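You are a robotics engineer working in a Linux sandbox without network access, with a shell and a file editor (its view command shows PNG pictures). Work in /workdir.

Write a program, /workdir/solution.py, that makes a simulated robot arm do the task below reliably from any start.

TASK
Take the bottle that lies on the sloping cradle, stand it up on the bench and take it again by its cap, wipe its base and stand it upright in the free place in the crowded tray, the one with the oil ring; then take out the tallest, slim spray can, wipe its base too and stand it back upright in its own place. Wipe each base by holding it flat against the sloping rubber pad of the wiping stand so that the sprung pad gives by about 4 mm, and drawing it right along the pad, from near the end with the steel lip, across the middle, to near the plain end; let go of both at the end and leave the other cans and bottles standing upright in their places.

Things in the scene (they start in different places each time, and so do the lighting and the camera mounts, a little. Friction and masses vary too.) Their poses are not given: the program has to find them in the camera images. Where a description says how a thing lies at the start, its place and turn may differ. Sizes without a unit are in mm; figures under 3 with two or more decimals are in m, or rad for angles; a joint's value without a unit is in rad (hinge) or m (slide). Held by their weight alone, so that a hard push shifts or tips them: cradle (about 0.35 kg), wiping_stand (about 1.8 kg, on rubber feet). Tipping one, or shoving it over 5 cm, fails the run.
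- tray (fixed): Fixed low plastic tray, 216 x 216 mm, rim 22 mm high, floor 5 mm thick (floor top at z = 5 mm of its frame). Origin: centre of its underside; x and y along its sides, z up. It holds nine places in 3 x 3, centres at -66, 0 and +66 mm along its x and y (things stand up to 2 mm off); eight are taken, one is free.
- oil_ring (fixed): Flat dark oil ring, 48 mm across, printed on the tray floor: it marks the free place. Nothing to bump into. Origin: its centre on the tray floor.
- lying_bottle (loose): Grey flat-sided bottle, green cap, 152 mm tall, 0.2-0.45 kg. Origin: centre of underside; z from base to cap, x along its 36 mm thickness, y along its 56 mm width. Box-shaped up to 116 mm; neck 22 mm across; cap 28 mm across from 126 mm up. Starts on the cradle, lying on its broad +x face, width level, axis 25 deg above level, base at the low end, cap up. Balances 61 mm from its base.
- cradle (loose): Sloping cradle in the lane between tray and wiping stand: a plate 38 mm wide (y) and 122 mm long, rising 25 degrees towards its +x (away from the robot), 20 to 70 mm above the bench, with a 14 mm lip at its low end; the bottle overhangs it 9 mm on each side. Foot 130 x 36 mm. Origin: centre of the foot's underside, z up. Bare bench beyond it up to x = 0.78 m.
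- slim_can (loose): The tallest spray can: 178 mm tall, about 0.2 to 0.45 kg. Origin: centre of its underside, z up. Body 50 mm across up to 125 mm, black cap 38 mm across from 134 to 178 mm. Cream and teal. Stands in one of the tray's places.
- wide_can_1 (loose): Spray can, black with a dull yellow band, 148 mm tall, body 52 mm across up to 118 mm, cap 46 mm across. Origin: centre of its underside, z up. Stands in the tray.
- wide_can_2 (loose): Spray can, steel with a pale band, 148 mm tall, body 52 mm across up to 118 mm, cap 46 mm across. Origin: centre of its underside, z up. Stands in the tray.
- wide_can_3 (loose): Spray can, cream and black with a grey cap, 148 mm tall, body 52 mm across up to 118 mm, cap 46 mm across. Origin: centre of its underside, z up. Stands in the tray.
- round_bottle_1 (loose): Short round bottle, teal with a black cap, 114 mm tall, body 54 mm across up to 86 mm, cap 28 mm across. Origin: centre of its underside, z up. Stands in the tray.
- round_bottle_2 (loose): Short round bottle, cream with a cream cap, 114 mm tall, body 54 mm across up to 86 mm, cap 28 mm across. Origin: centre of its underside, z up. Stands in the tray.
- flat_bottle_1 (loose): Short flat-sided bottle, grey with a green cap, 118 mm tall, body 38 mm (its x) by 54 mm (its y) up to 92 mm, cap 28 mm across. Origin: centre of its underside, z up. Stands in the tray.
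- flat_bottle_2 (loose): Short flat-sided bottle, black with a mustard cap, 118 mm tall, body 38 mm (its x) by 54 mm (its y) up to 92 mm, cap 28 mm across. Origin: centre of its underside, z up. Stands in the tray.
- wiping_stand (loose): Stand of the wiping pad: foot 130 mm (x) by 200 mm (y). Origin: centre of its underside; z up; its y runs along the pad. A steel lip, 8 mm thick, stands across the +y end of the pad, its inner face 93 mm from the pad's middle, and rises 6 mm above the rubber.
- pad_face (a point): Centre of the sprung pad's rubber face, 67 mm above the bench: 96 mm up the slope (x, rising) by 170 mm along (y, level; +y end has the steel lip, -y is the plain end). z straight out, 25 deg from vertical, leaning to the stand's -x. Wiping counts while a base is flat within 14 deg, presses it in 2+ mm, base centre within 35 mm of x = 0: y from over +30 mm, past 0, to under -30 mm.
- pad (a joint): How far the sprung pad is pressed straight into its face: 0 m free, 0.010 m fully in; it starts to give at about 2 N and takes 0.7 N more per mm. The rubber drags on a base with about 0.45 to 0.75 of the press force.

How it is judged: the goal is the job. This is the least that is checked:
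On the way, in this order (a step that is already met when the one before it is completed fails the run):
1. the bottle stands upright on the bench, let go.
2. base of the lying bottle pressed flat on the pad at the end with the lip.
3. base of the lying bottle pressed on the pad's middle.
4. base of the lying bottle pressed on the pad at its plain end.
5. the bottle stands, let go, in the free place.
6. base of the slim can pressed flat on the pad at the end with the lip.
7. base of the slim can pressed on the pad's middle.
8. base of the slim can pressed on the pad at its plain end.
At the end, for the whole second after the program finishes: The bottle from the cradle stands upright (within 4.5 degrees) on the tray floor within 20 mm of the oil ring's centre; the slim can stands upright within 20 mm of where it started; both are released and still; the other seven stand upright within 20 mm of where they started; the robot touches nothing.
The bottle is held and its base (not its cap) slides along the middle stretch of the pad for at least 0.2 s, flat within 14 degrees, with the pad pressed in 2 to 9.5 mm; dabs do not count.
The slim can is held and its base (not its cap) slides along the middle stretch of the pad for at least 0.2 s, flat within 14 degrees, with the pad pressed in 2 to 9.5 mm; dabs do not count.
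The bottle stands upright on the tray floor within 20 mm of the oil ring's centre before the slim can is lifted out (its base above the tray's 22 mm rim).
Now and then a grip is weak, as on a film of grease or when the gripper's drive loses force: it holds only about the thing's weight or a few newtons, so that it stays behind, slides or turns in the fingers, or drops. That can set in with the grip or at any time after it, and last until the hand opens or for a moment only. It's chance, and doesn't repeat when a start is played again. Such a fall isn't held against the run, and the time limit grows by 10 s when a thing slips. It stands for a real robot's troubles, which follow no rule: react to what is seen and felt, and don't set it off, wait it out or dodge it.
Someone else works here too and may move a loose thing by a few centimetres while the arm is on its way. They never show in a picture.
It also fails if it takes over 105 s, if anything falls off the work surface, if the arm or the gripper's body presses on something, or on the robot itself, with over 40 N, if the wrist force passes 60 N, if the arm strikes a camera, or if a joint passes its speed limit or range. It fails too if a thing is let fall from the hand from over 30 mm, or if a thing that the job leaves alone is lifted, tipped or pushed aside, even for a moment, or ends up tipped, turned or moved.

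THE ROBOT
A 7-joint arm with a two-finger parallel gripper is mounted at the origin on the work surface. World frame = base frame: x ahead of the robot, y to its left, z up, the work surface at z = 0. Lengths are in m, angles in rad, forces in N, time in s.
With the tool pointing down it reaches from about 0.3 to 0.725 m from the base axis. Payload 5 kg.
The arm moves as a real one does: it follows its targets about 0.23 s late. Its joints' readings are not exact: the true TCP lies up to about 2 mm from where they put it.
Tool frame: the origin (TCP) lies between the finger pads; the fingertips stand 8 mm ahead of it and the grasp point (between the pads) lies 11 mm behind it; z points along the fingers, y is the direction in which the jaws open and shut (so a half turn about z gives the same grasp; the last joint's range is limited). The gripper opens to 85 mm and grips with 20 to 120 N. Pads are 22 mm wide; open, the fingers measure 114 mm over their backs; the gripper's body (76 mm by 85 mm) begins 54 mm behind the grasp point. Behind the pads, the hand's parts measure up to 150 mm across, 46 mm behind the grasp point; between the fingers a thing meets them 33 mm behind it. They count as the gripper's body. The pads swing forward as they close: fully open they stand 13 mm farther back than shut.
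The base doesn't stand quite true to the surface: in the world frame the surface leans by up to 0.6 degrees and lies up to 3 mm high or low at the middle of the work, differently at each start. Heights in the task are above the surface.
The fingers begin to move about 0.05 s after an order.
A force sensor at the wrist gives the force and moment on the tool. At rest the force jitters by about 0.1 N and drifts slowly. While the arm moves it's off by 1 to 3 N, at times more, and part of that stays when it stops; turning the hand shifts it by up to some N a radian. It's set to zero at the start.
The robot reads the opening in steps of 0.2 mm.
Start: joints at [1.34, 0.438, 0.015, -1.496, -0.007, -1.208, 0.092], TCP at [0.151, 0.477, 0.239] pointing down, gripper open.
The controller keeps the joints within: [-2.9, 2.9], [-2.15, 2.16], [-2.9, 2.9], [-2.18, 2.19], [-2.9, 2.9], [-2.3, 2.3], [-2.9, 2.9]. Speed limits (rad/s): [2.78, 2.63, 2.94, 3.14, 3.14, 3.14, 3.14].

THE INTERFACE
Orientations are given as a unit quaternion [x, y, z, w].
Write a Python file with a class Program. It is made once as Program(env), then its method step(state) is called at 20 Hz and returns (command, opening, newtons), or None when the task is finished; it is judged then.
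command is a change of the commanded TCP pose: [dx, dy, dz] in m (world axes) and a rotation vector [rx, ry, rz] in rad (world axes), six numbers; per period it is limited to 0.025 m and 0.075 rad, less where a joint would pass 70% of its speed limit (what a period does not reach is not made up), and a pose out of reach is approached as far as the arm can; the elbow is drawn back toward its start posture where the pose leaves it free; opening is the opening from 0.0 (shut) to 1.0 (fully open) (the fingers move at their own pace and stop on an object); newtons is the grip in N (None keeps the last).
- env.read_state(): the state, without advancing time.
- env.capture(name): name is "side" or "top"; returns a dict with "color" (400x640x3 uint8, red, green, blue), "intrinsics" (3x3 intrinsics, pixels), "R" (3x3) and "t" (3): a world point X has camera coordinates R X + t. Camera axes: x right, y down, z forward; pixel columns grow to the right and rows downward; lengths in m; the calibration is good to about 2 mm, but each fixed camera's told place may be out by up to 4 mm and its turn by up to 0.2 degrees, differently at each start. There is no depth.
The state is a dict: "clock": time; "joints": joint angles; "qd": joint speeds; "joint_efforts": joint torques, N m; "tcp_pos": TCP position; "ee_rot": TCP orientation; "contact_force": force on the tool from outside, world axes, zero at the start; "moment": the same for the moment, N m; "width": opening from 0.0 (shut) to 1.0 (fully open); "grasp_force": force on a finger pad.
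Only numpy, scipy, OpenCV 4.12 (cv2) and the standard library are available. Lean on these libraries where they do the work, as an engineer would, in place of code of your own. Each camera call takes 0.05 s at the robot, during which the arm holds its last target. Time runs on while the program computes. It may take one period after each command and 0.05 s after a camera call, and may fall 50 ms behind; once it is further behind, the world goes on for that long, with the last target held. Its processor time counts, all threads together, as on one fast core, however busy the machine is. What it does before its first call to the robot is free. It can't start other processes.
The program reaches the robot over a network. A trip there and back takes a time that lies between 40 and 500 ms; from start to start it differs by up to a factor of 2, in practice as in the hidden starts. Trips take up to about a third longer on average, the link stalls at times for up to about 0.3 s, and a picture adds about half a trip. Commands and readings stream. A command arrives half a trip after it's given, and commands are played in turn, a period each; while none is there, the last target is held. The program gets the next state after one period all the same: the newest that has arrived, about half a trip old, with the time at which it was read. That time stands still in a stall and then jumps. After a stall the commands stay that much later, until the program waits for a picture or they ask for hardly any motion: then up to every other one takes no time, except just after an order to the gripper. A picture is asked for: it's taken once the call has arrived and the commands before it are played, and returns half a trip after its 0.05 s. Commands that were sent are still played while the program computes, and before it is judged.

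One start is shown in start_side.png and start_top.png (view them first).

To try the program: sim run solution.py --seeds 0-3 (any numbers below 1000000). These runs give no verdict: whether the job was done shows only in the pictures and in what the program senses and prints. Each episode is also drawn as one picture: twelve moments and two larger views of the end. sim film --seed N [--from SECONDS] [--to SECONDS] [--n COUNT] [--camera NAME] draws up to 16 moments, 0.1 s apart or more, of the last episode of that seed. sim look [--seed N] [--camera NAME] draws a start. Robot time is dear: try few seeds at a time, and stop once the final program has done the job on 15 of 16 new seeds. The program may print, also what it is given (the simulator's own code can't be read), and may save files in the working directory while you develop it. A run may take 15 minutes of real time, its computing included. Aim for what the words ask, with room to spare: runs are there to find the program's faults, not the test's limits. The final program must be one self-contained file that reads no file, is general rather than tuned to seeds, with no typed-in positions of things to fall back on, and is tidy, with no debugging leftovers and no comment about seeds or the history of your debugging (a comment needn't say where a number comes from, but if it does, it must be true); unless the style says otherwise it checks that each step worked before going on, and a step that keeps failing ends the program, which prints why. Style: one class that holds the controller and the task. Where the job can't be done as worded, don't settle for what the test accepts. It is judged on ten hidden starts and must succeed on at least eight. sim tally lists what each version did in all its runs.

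View /workdir/start_side.png

View /workdir/start_top.png

```bash
cd /workdir; ls -la; sim --help; sim run --help; sim look --help; sim film --help; nproc; python3 -c "import sys;print(sys.version)"; pip list 2>/dev/null
```

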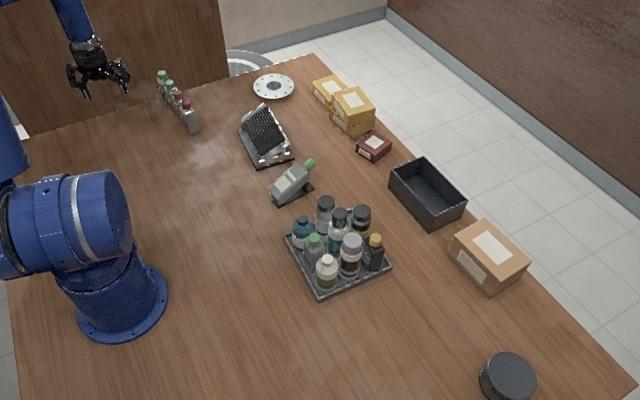

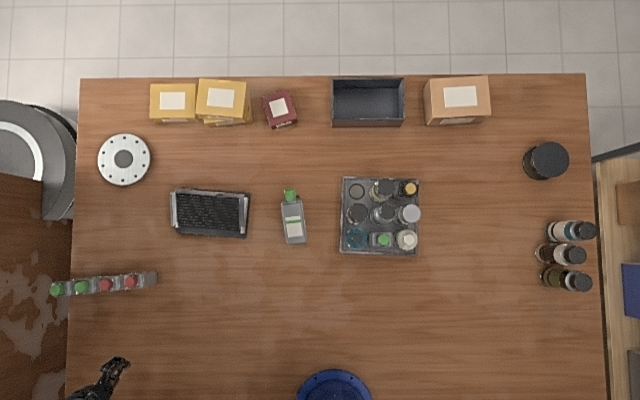

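```text
total 720
drwxr-xr-x  3 agent agent   4096 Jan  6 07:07 .
drwxr-xr-x 23 root  root    4096 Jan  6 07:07 ..
drwxr-xr-x  2 agent agent   4096 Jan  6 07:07 pics
-rw-r--r--  1 agent agent 370835 Jan  1  1970 start_side.png
-rw-r--r--  1 agent agent 352150 Jan  1  1970 start_top.png
usage: sim [-h] {run,look,film,tally} ...

positional arguments:
  {run,look,film,tally}

options:
  -h, --help            show this help message and exit
usage: sim run [-h] [--seeds SEEDS] [--film] program

positional arguments:
  program

options:
  -h, --help     show this help message and exit
  --seeds SEEDS
  --film
usage: sim look [-h] [--seed SEED] [--camera CAMERA]

options:
  -h, --help       show this help message and exit
  --seed SEED
  --camera CAMERA
usage: sim film [-h] [--seed SEED] [--from START] [--to STOP] [--n N]
                [--camera CAMERA]

options:
  -h, --help       show this help message and exit
  --seed SEED
  --from START
  --to STOP
  --n N
  --camera CAMERA
4
3.13.15 (main, Aug  5 2026, 12:25:43) [GCC 15.3.0]
```

```bash
cd /workdir; cat > probe.py <<'E'
import numpy as np, pickle, time, os
class Program:
    def __init__(s, env):
        s.env=env; s.n=0
    def step(s, st):
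        d={'state':st}
        print(st)
        for k in range(2):
          for c in ('top','side'):
            d[c+('' if k==0 else '2')]=s.env.capture(c)
            print(s.env.read_state()['clock'])
        for c in ('top','side'): print({k:v for k,v in d[c].items() if k!='color'})
        os.makedirs('data',exist_ok=True)
        n=len(os.listdir('data'))
        pickle.dump(d,open('data/d%d_%d.pkl'%(n,int(time.time()*1000)%100000),'wb'))
        return None
E
time sim run probe.py --seeds 0-1; ls data pics; time sim look --seed 5; ls pics; sim tally
```

```text
seed 0: ran (2.1 s)
  peaks (forces smoothed over 0.04 s; joint_speed as a share of its limit): {'wrist_N': 0.03, 'joint_speed': 0.0}
  printed:
    {'clock': 0.0, 'joints': array([ 1.34029352,  0.43813869,  0.01509574, -1.4968082 , -0.00671564,
           -1.208014  ,  0.09171175]), 'qd': array([-1.40409796e-03, -4.89835871e-04, -1.07702290e-03,  7.26921268e-05,
            7.74085833e-04,  1.57146784e-03,  1.35285637e-04]), 'joint_efforts': array([-4.04016000e-02, -5.27233542e+01, -3.46408631e+00,  1.88725078e+01,
           -1.11259562e+00, -1.87218594e-02,  4.27859287e-02]), 'tcp_pos': array([0.15036954, 0.47646512, 0.23877495]), 'ee_rot': array([ 8.06520461e-01,  5.91205808e-01, -5.35941510e-04,  3.87694632e-04]), 'contact_force': array([0., 0., 0.]), 'moment': array([-0.00194126, -0.00125568, -0.00291996]), 'grasp_force': 0.0, 'width': 0.9996955503512881}
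    0.15
    0.35
    0.55
    0.75
    {'intrinsics': array([[423.39000072,   0.        , 322.59459068],
           [  0.        , 423.39000072, 198.87581186],
           [  0.        ,   0.        ,   1.        ]]), 'R': array([[-0.0059232 , -0.99997684, -0.00335309],
           [-0.99512893,  0.00622439, -0.09838534],
           [ 0.09840393,  0.002754  , -0.99514274]]), 't': array([0.02126735, 0.56749872, 1.15666563])}
    {'intrinsics': array([[444.99069407,   0.        , 315.31392386],
           [  0.        , 444.99069407, 199.1746201 ],
           [  0.        ,   0.        ,   1.        ]]), 'R': array([[ 0.86278408, -0.5055636 ,  0.00301322],
           [-0.37860936, -0.65005352, -0.65885156],
           [ 0.33505012,  0.5673058 , -0.75226694]]), 't': array([-0.47910689,  0.27325395,  1.05707351])}
seed 1: ran (2.2 s)
  peaks (forces smoothed over 0.04 s; joint_speed as a share of its limit): {'wrist_N': 0.04, 'joint_speed': 0.0}
  printed:
    {'clock': 0.0, 'joints': array([ 1.34030901,  0.43814013,  0.01508762, -1.49681803, -0.00671183,
           -1.20799663,  0.0916969 ]), 'qd': array([-1.07769296e-03, -2.94259422e-05,  1.56211584e-03,  7.79236367e-04,
            1.19766181e-03,  1.67393399e-03,  4.48547978e-04]), 'joint_efforts': array([-5.06190337e-01, -5.22055411e+01, -3.52616882e+00,  1.90082317e+01,
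           -1.09387602e+00,  2.38517060e-02,  4.21029058e-02]), 'tcp_pos': array([0.15036482, 0.47646704, 0.23877136]), 'ee_rot': array([ 8.06514050e-01,  5.91214558e-01, -5.33730830e-04,  3.85628837e-04]), 'contact_force': array([0., 0., 0.]), 'moment': array([ 0.00288144, -0.00659261,  0.00195049]), 'grasp_force': 0.0, 'width': 0.9996955503512881}
    0.1667
    0.3833
    0.6167
    0.8417
    {'intrinsics': array([[423.39000072,   0.        , 322.59459068],
           [  0.        , 423.39000072, 198.87581186],
           [  0.        ,   0.        ,   1.        ]]), 'R': array([[-2.04950267e-02, -9.99789907e-01,  3.08365359e-04],
           [-9.94911602e-01,  2.03645913e-02, -9.86721182e-02],
           [ 9.86451082e-02, -2.32908397e-03, -9.95119952e-01]]), 't': array([0.04017593, 0.56339306, 1.17863211])}
    {'intrinsics': array([[444.99069407,   0.        , 315.31392386],
           [  0.        , 444.99069407, 199.1746201 ],
           [  0.        ,   0.        ,   1.        ]]), 'R': array([[ 0.84919314, -0.52753653, -0.02400453],
           [-0.41696626, -0.64192396, -0.64348486],
           [ 0.32405269,  0.55645201, -0.76508236]]), 't': array([-0.45975464,  0.29905245,  1.06538792])}
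2 run
data:
d0_8764.pkl
d1_9788.pkl

pics:
picture: /workdir/pics/look_1.png
look_1.png
version 1, probe.py: 2 runs, on seeds 0-1; peak wrist force 0 N, highest fall 0 mm, largest shift of a thing to be left alone 0 mm
The program as it stands hasn't run.

real	0m13.820s
user	0m0.105s
sys	0m0.016s

real	0m5.698s
user	0m0.070s
sys	0m0.024s
```

View /workdir/pics/look_1.png

```bash
cd /workdir; sed -i '/print/d' probe.py; sed -i "s/^        for c in ('top','side'): *$//" probe.py; cat probe.py; sim run probe.py --seeds 2-11 | tail -3; ls data; python3 -c "import cv2,scipy;print(cv2.__version__,scipy.__version__)"; python3 -c "import matplotlib"
```

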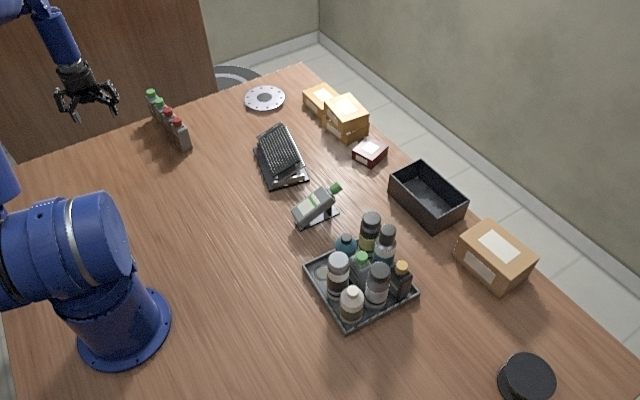

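```text
import numpy as np, pickle, time, os
class Program:
    def __init__(s, env):
        s.env=env; s.n=0
    def step(s, st):
        d={'state':st}
        for k in range(2):
          for c in ('top','side'):
            d[c+('' if k==0 else '2')]=s.env.capture(c)
        os.makedirs('data',exist_ok=True)
        n=len(os.listdir('data'))
        pickle.dump(d,open('data/d%d_%d.pkl'%(n,int(time.time()*1000)%100000),'wb'))
        return None
seed 11: ran (2.39 s)
  peaks (forces smoothed over 0.04 s; joint_speed as a share of its limit): {'wrist_N': 0.05, 'joint_speed': 0.0}
10 run
d0_8764.pkl
d10_62670.pkl
d11_64535.pkl
d1_9788.pkl
d2_39423.pkl
d3_42136.pkl
d4_43378.pkl
d5_43389.pkl
d6_52838.pkl
d7_54778.pkl
d8_55750.pkl
d9_56509.pkl
4.12.0 1.16.1
Traceback (most recent call last):
  File "<string>", line 1, in <module>
    import matplotlib
ModuleNotFoundError: No module named 'matplotlib'
```

```bash
cd /workdir; cat > util.py <<'E'
import numpy as np, pickle, glob, cv2
def load():
    fs=sorted(glob.glob('data/d*.pkl'),key=lambda f:int(f.split('/d')[1].split('_')[0]))
    return [pickle.load(open(f,'rb')) for f in fs]
def proj(c,X):
    p=(np.asarray(X)@c['R'].T+c['t'])@c['intrinsics'].T
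    return p[...,:2]/p[...,2:]
def save(n,im): cv2.imwrite(n,im[...,::-1])
E
python3 -c "
from util import *
D=load()
for k in range(2):
  ims=[cv2.resize(d['top']['color'][140:290,140:460],None,fx=3,fy=3,interpolation=cv2.INTER_CUBIC) for d in D[6*k:6*k+6]]
  save('pics/t%d.png'%k,np.vstack([np.hstack(ims[i:i+2]) for i in (0,2,4)]))
  ims=[cv2.resize(d['side']['color'][90:340,210:440],None,fx=2.8,fy=2.8,interpolation=cv2.INTER_CUBIC) for d in D[6*k:6*k+6]]
  save('pics/s%d.png'%k,np.vstack([np.hstack(ims[i:i+3]) for i in (0,3)]))
for d in D:
  print([(-d[c]['R'].T@d[c]['t']).round(3) for c in('top','side')], np.std(d['top']['color'].astype(float)-d['top2']['color']))
"
```

View /workdir/pics/t0.png

View /workdir/pics/t1.png

View /workdir/pics/s0.png

View /workdir/pics/s1.png

```text
[array([0.445, 0.031, 1.228]), array([ 0.17 , -0.643,  0.997])] 3.515023516308816
[array([0.451, 0.015, 1.207]), array([ 0.163, -0.664,  0.977])] 3.2417392027910705
[array([0.446, 0.032, 1.217]), array([ 0.145, -0.655,  0.989])] 3.4720757292295827
[array([0.442, 0.04 , 1.232]), array([ 0.156, -0.649,  1.009])] 3.5003071239529024
[array([0.444, 0.021, 1.233]), array([ 0.183, -0.67 ,  1.014])] 3.316883181376463
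[array([0.447, 0.029, 1.228]), array([ 0.132, -0.64 ,  0.969])] 3.3200091359943484
[array([0.482, 0.014, 1.222]), array([ 0.171, -0.66 ,  0.994])] 3.6813442974466146
[array([0.429, 0.013, 1.211]), array([ 0.141, -0.672,  0.99 ])] 3.2626316995122706
[array([0.469, 0.042, 1.222]), array([ 0.18 , -0.655,  1.017])] 3.5900203700959685
[array([0.452, 0.034, 1.231]), array([ 0.183, -0.639,  1.005])] 3.5178413260310317
[array([0.48 , 0.02 , 1.238]), array([ 0.184, -0.644,  1.016])] 3.382377926923084
[array([0.438, 0.028, 1.234]), array([ 0.165, -0.657,  1.016])] 3.600690929067179
```

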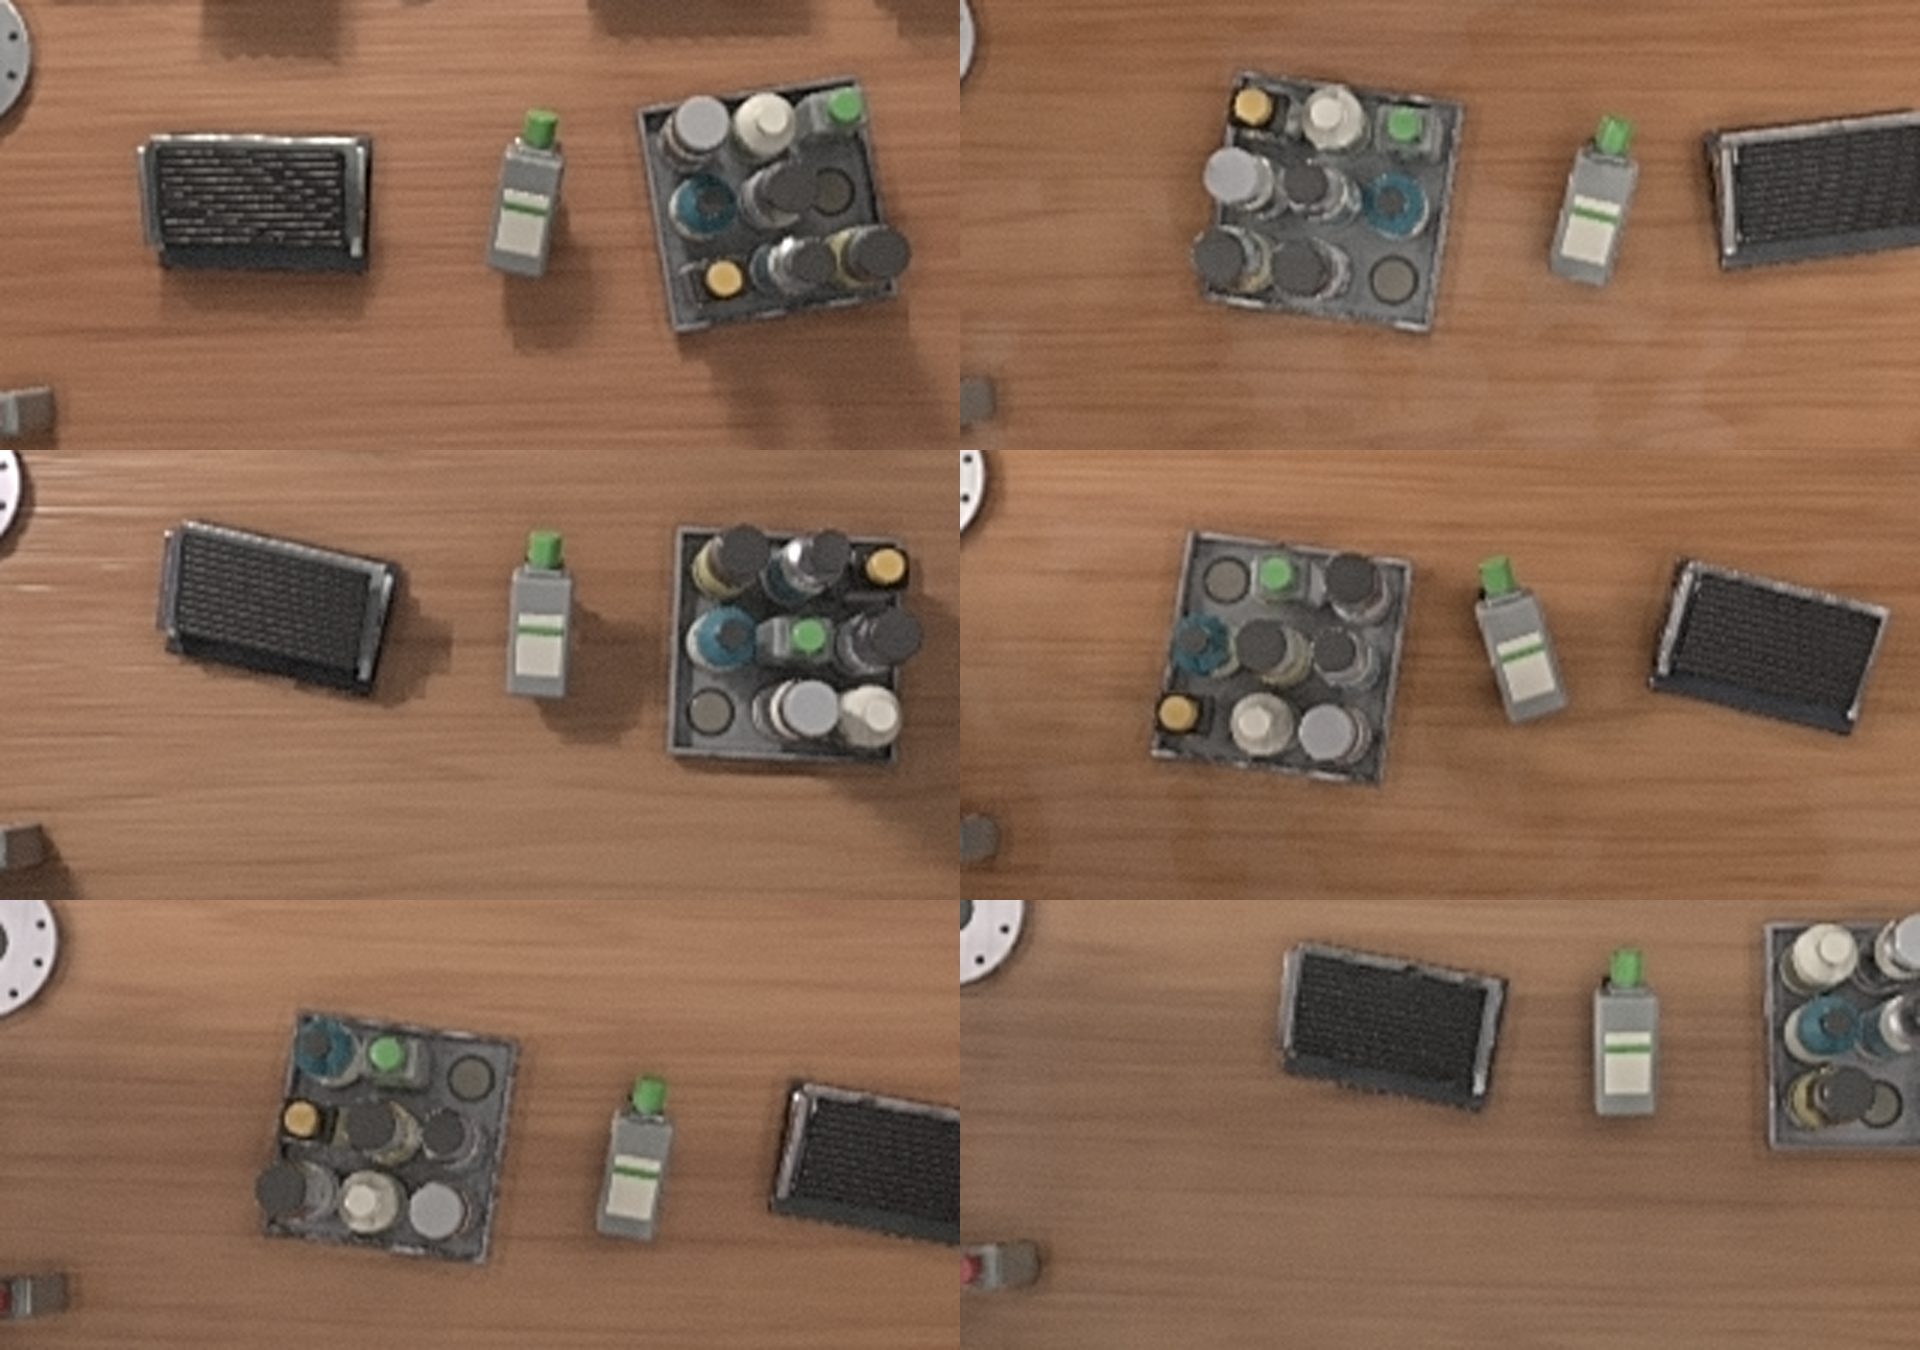

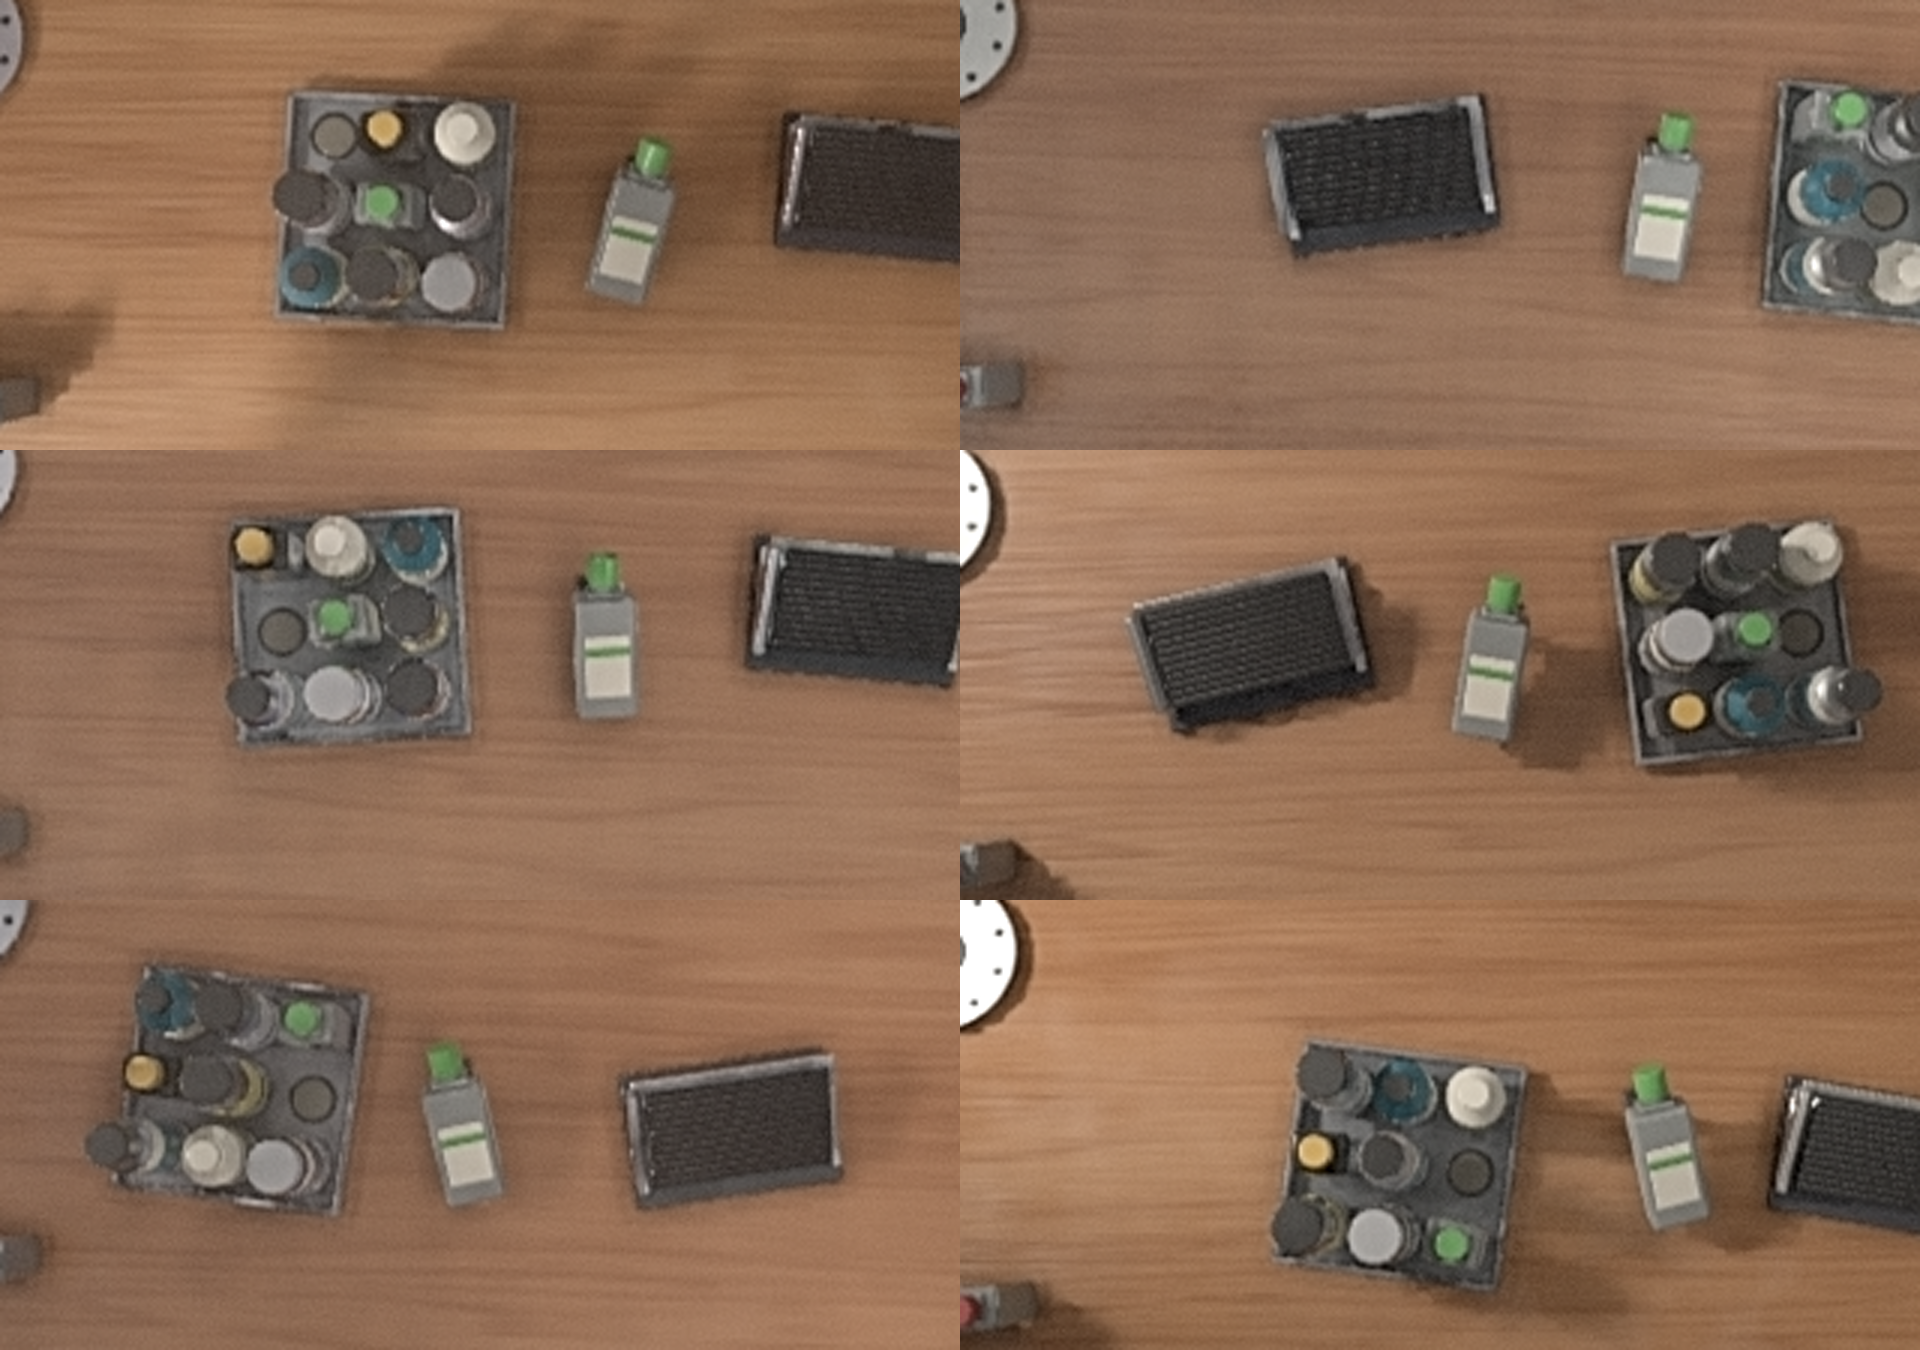

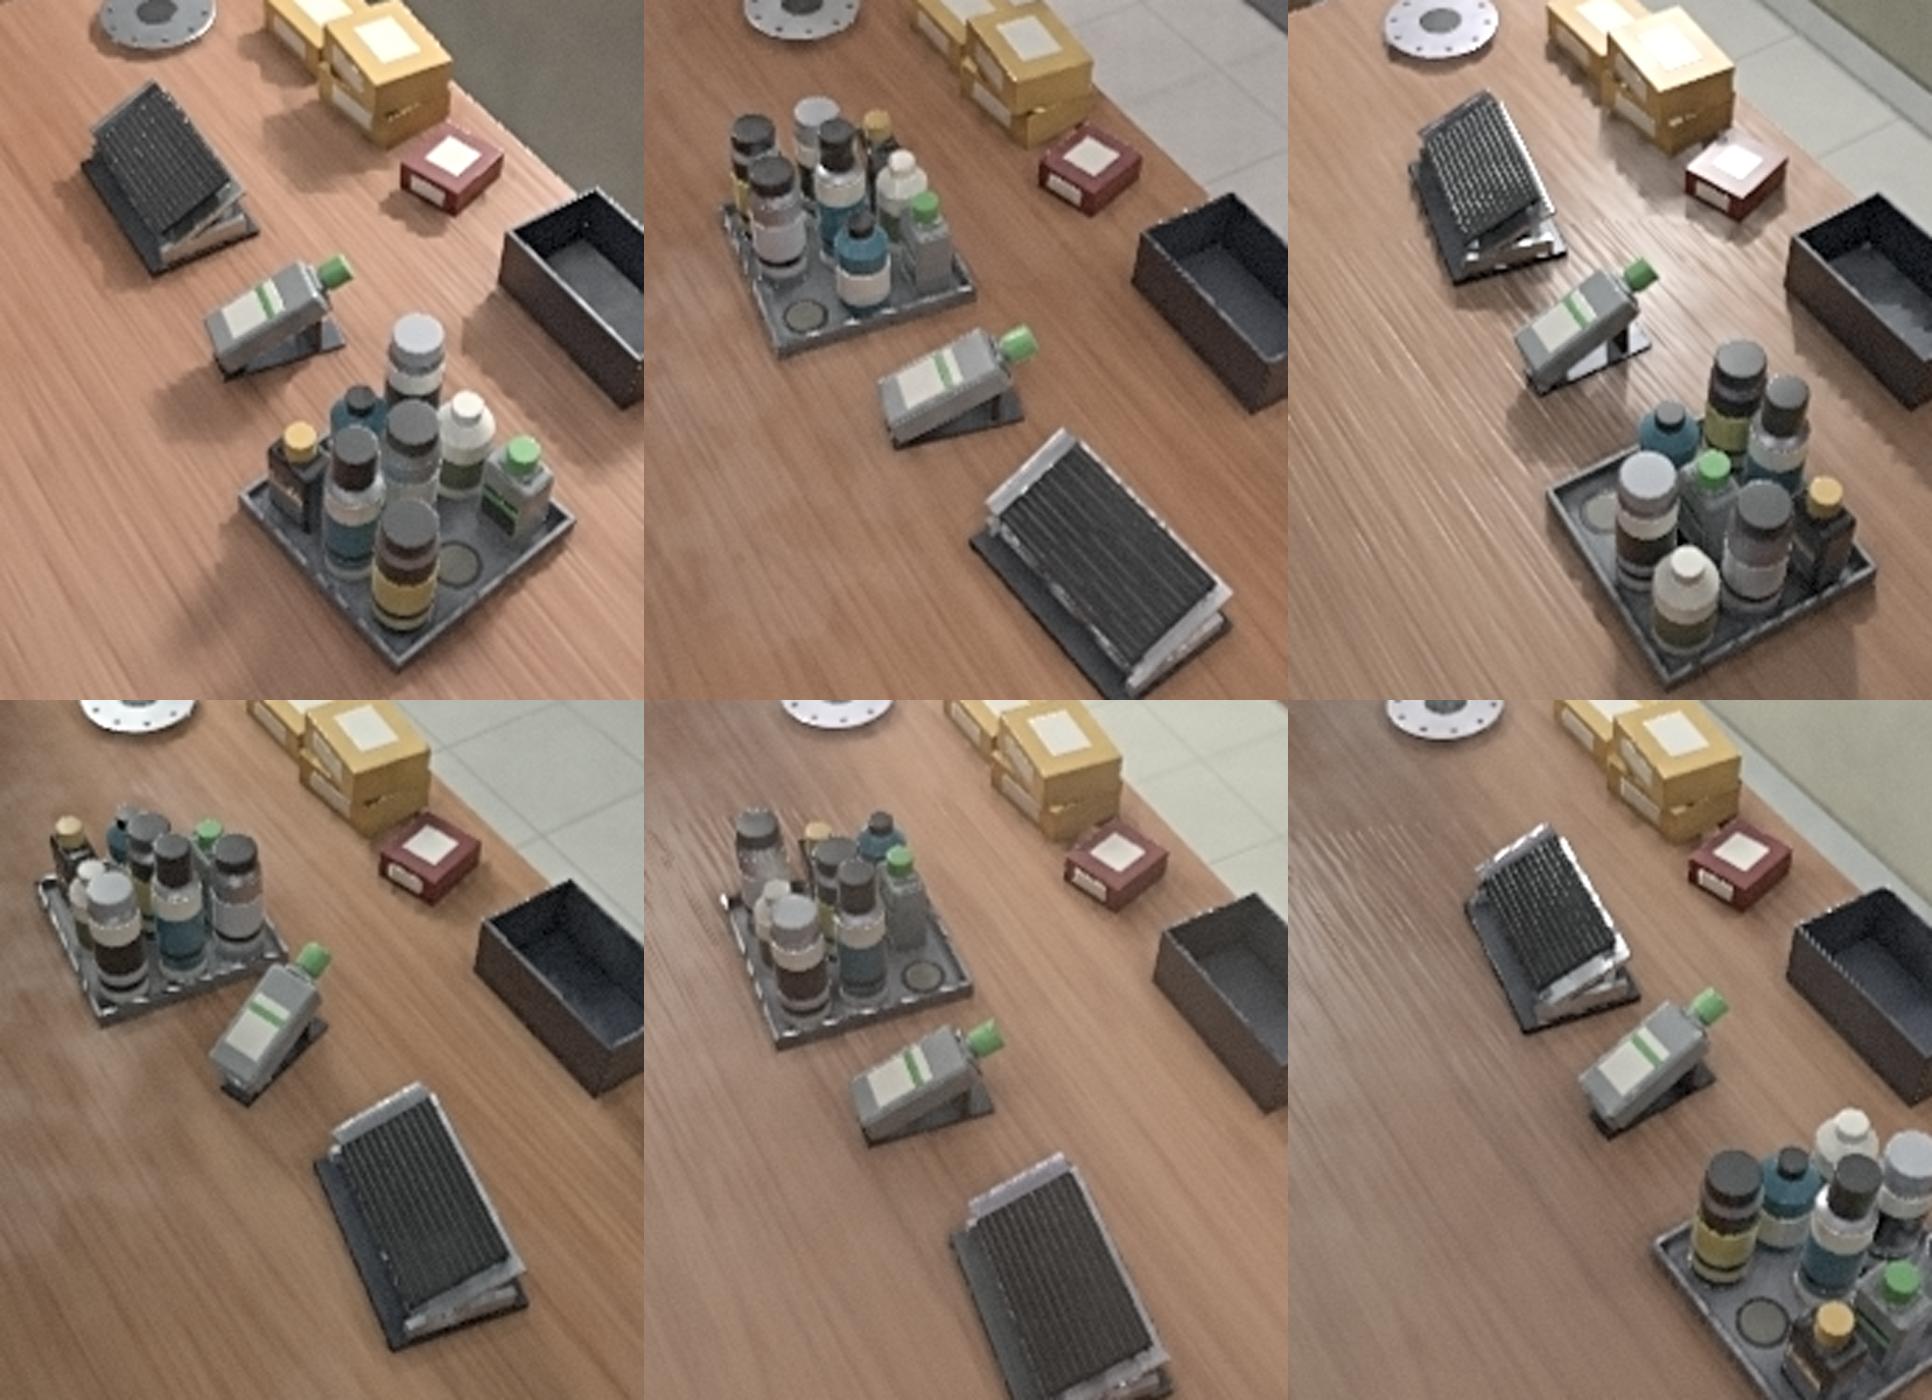

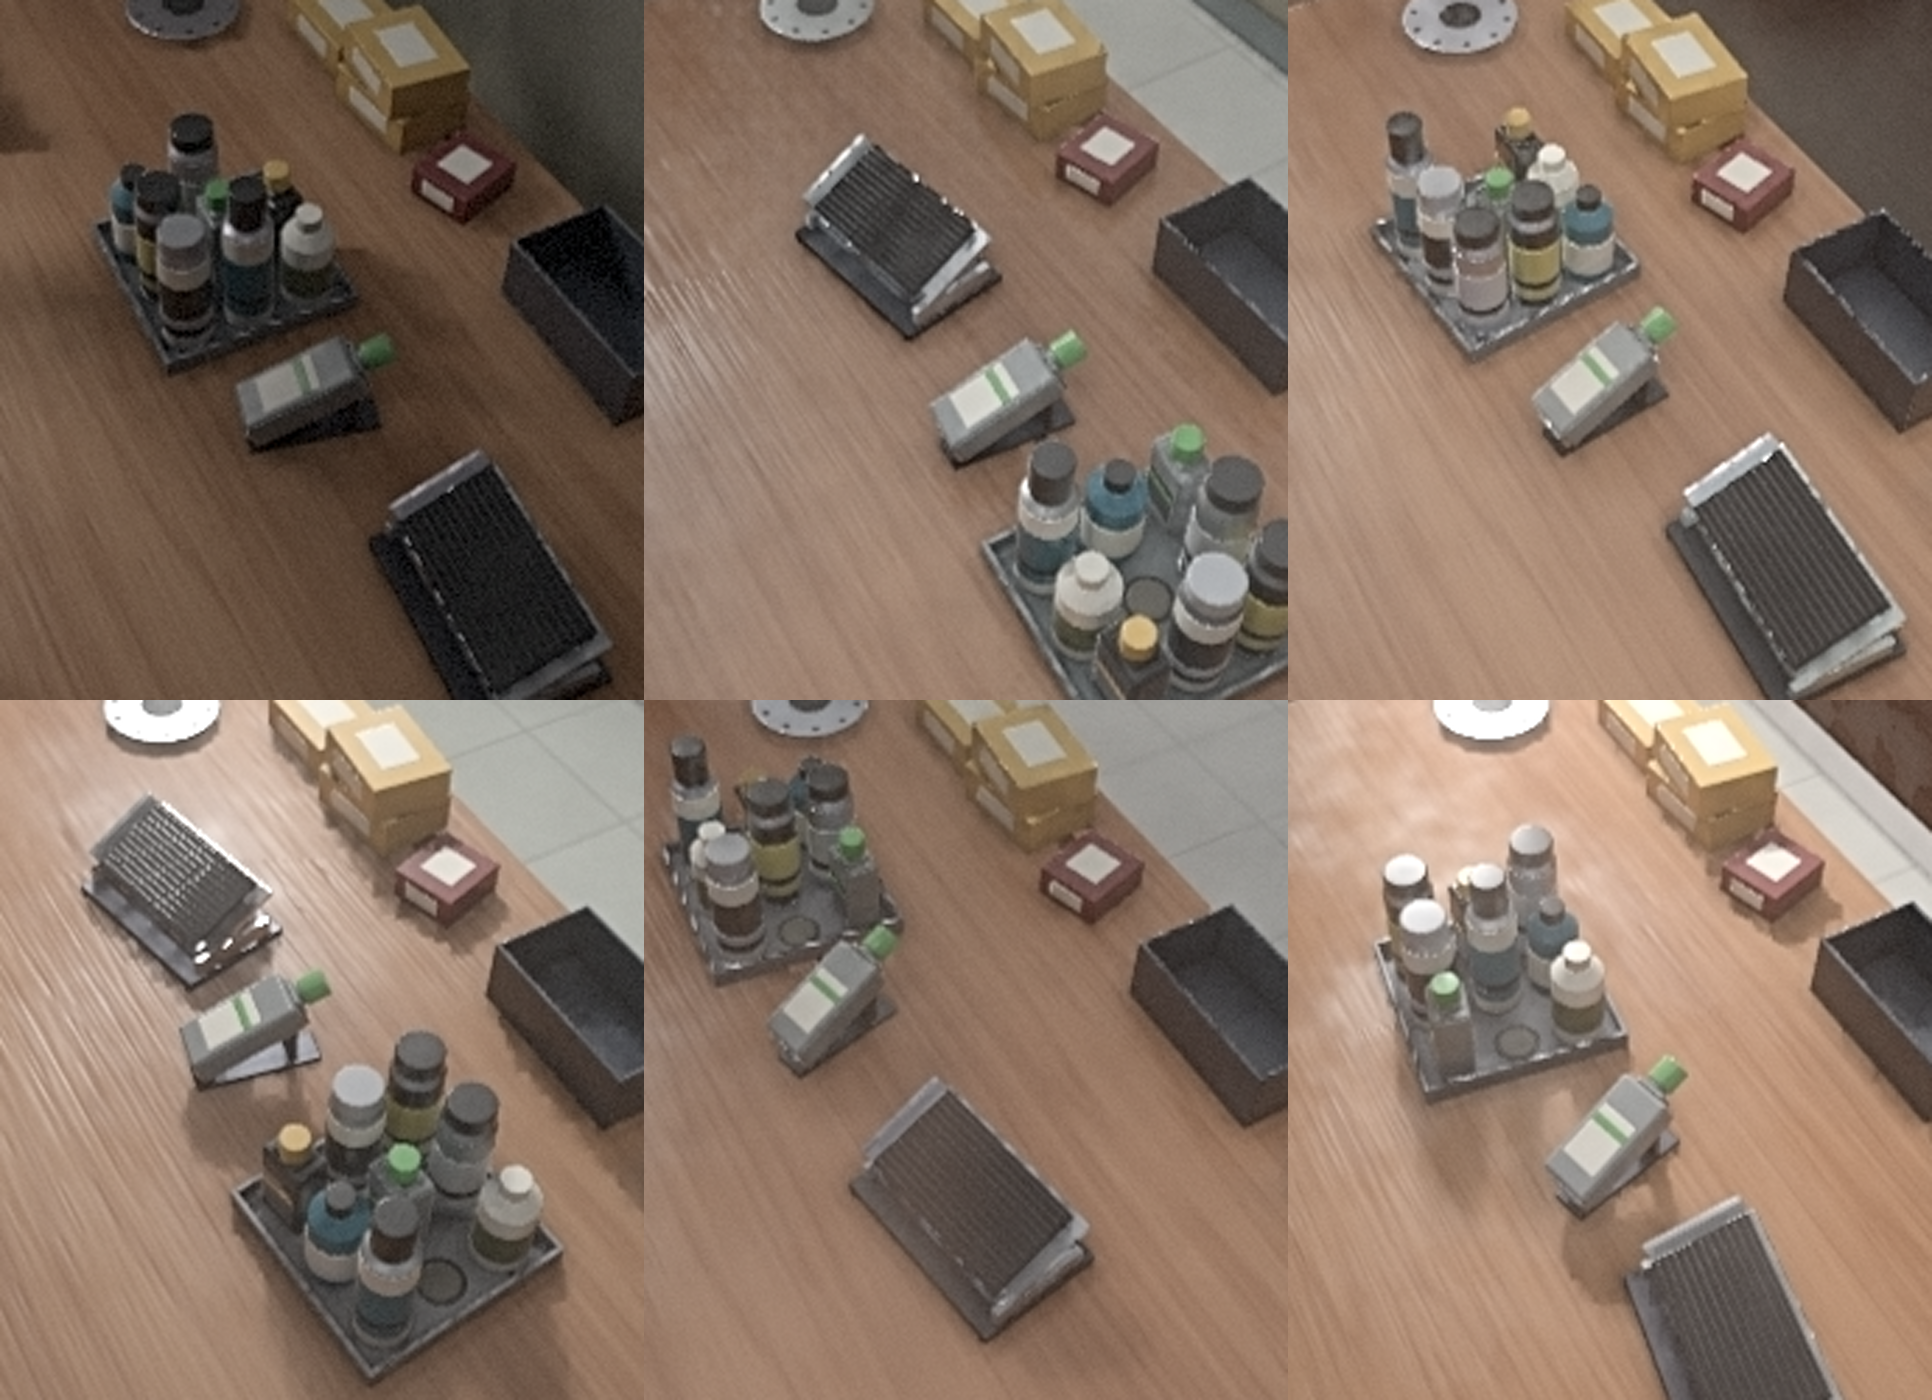

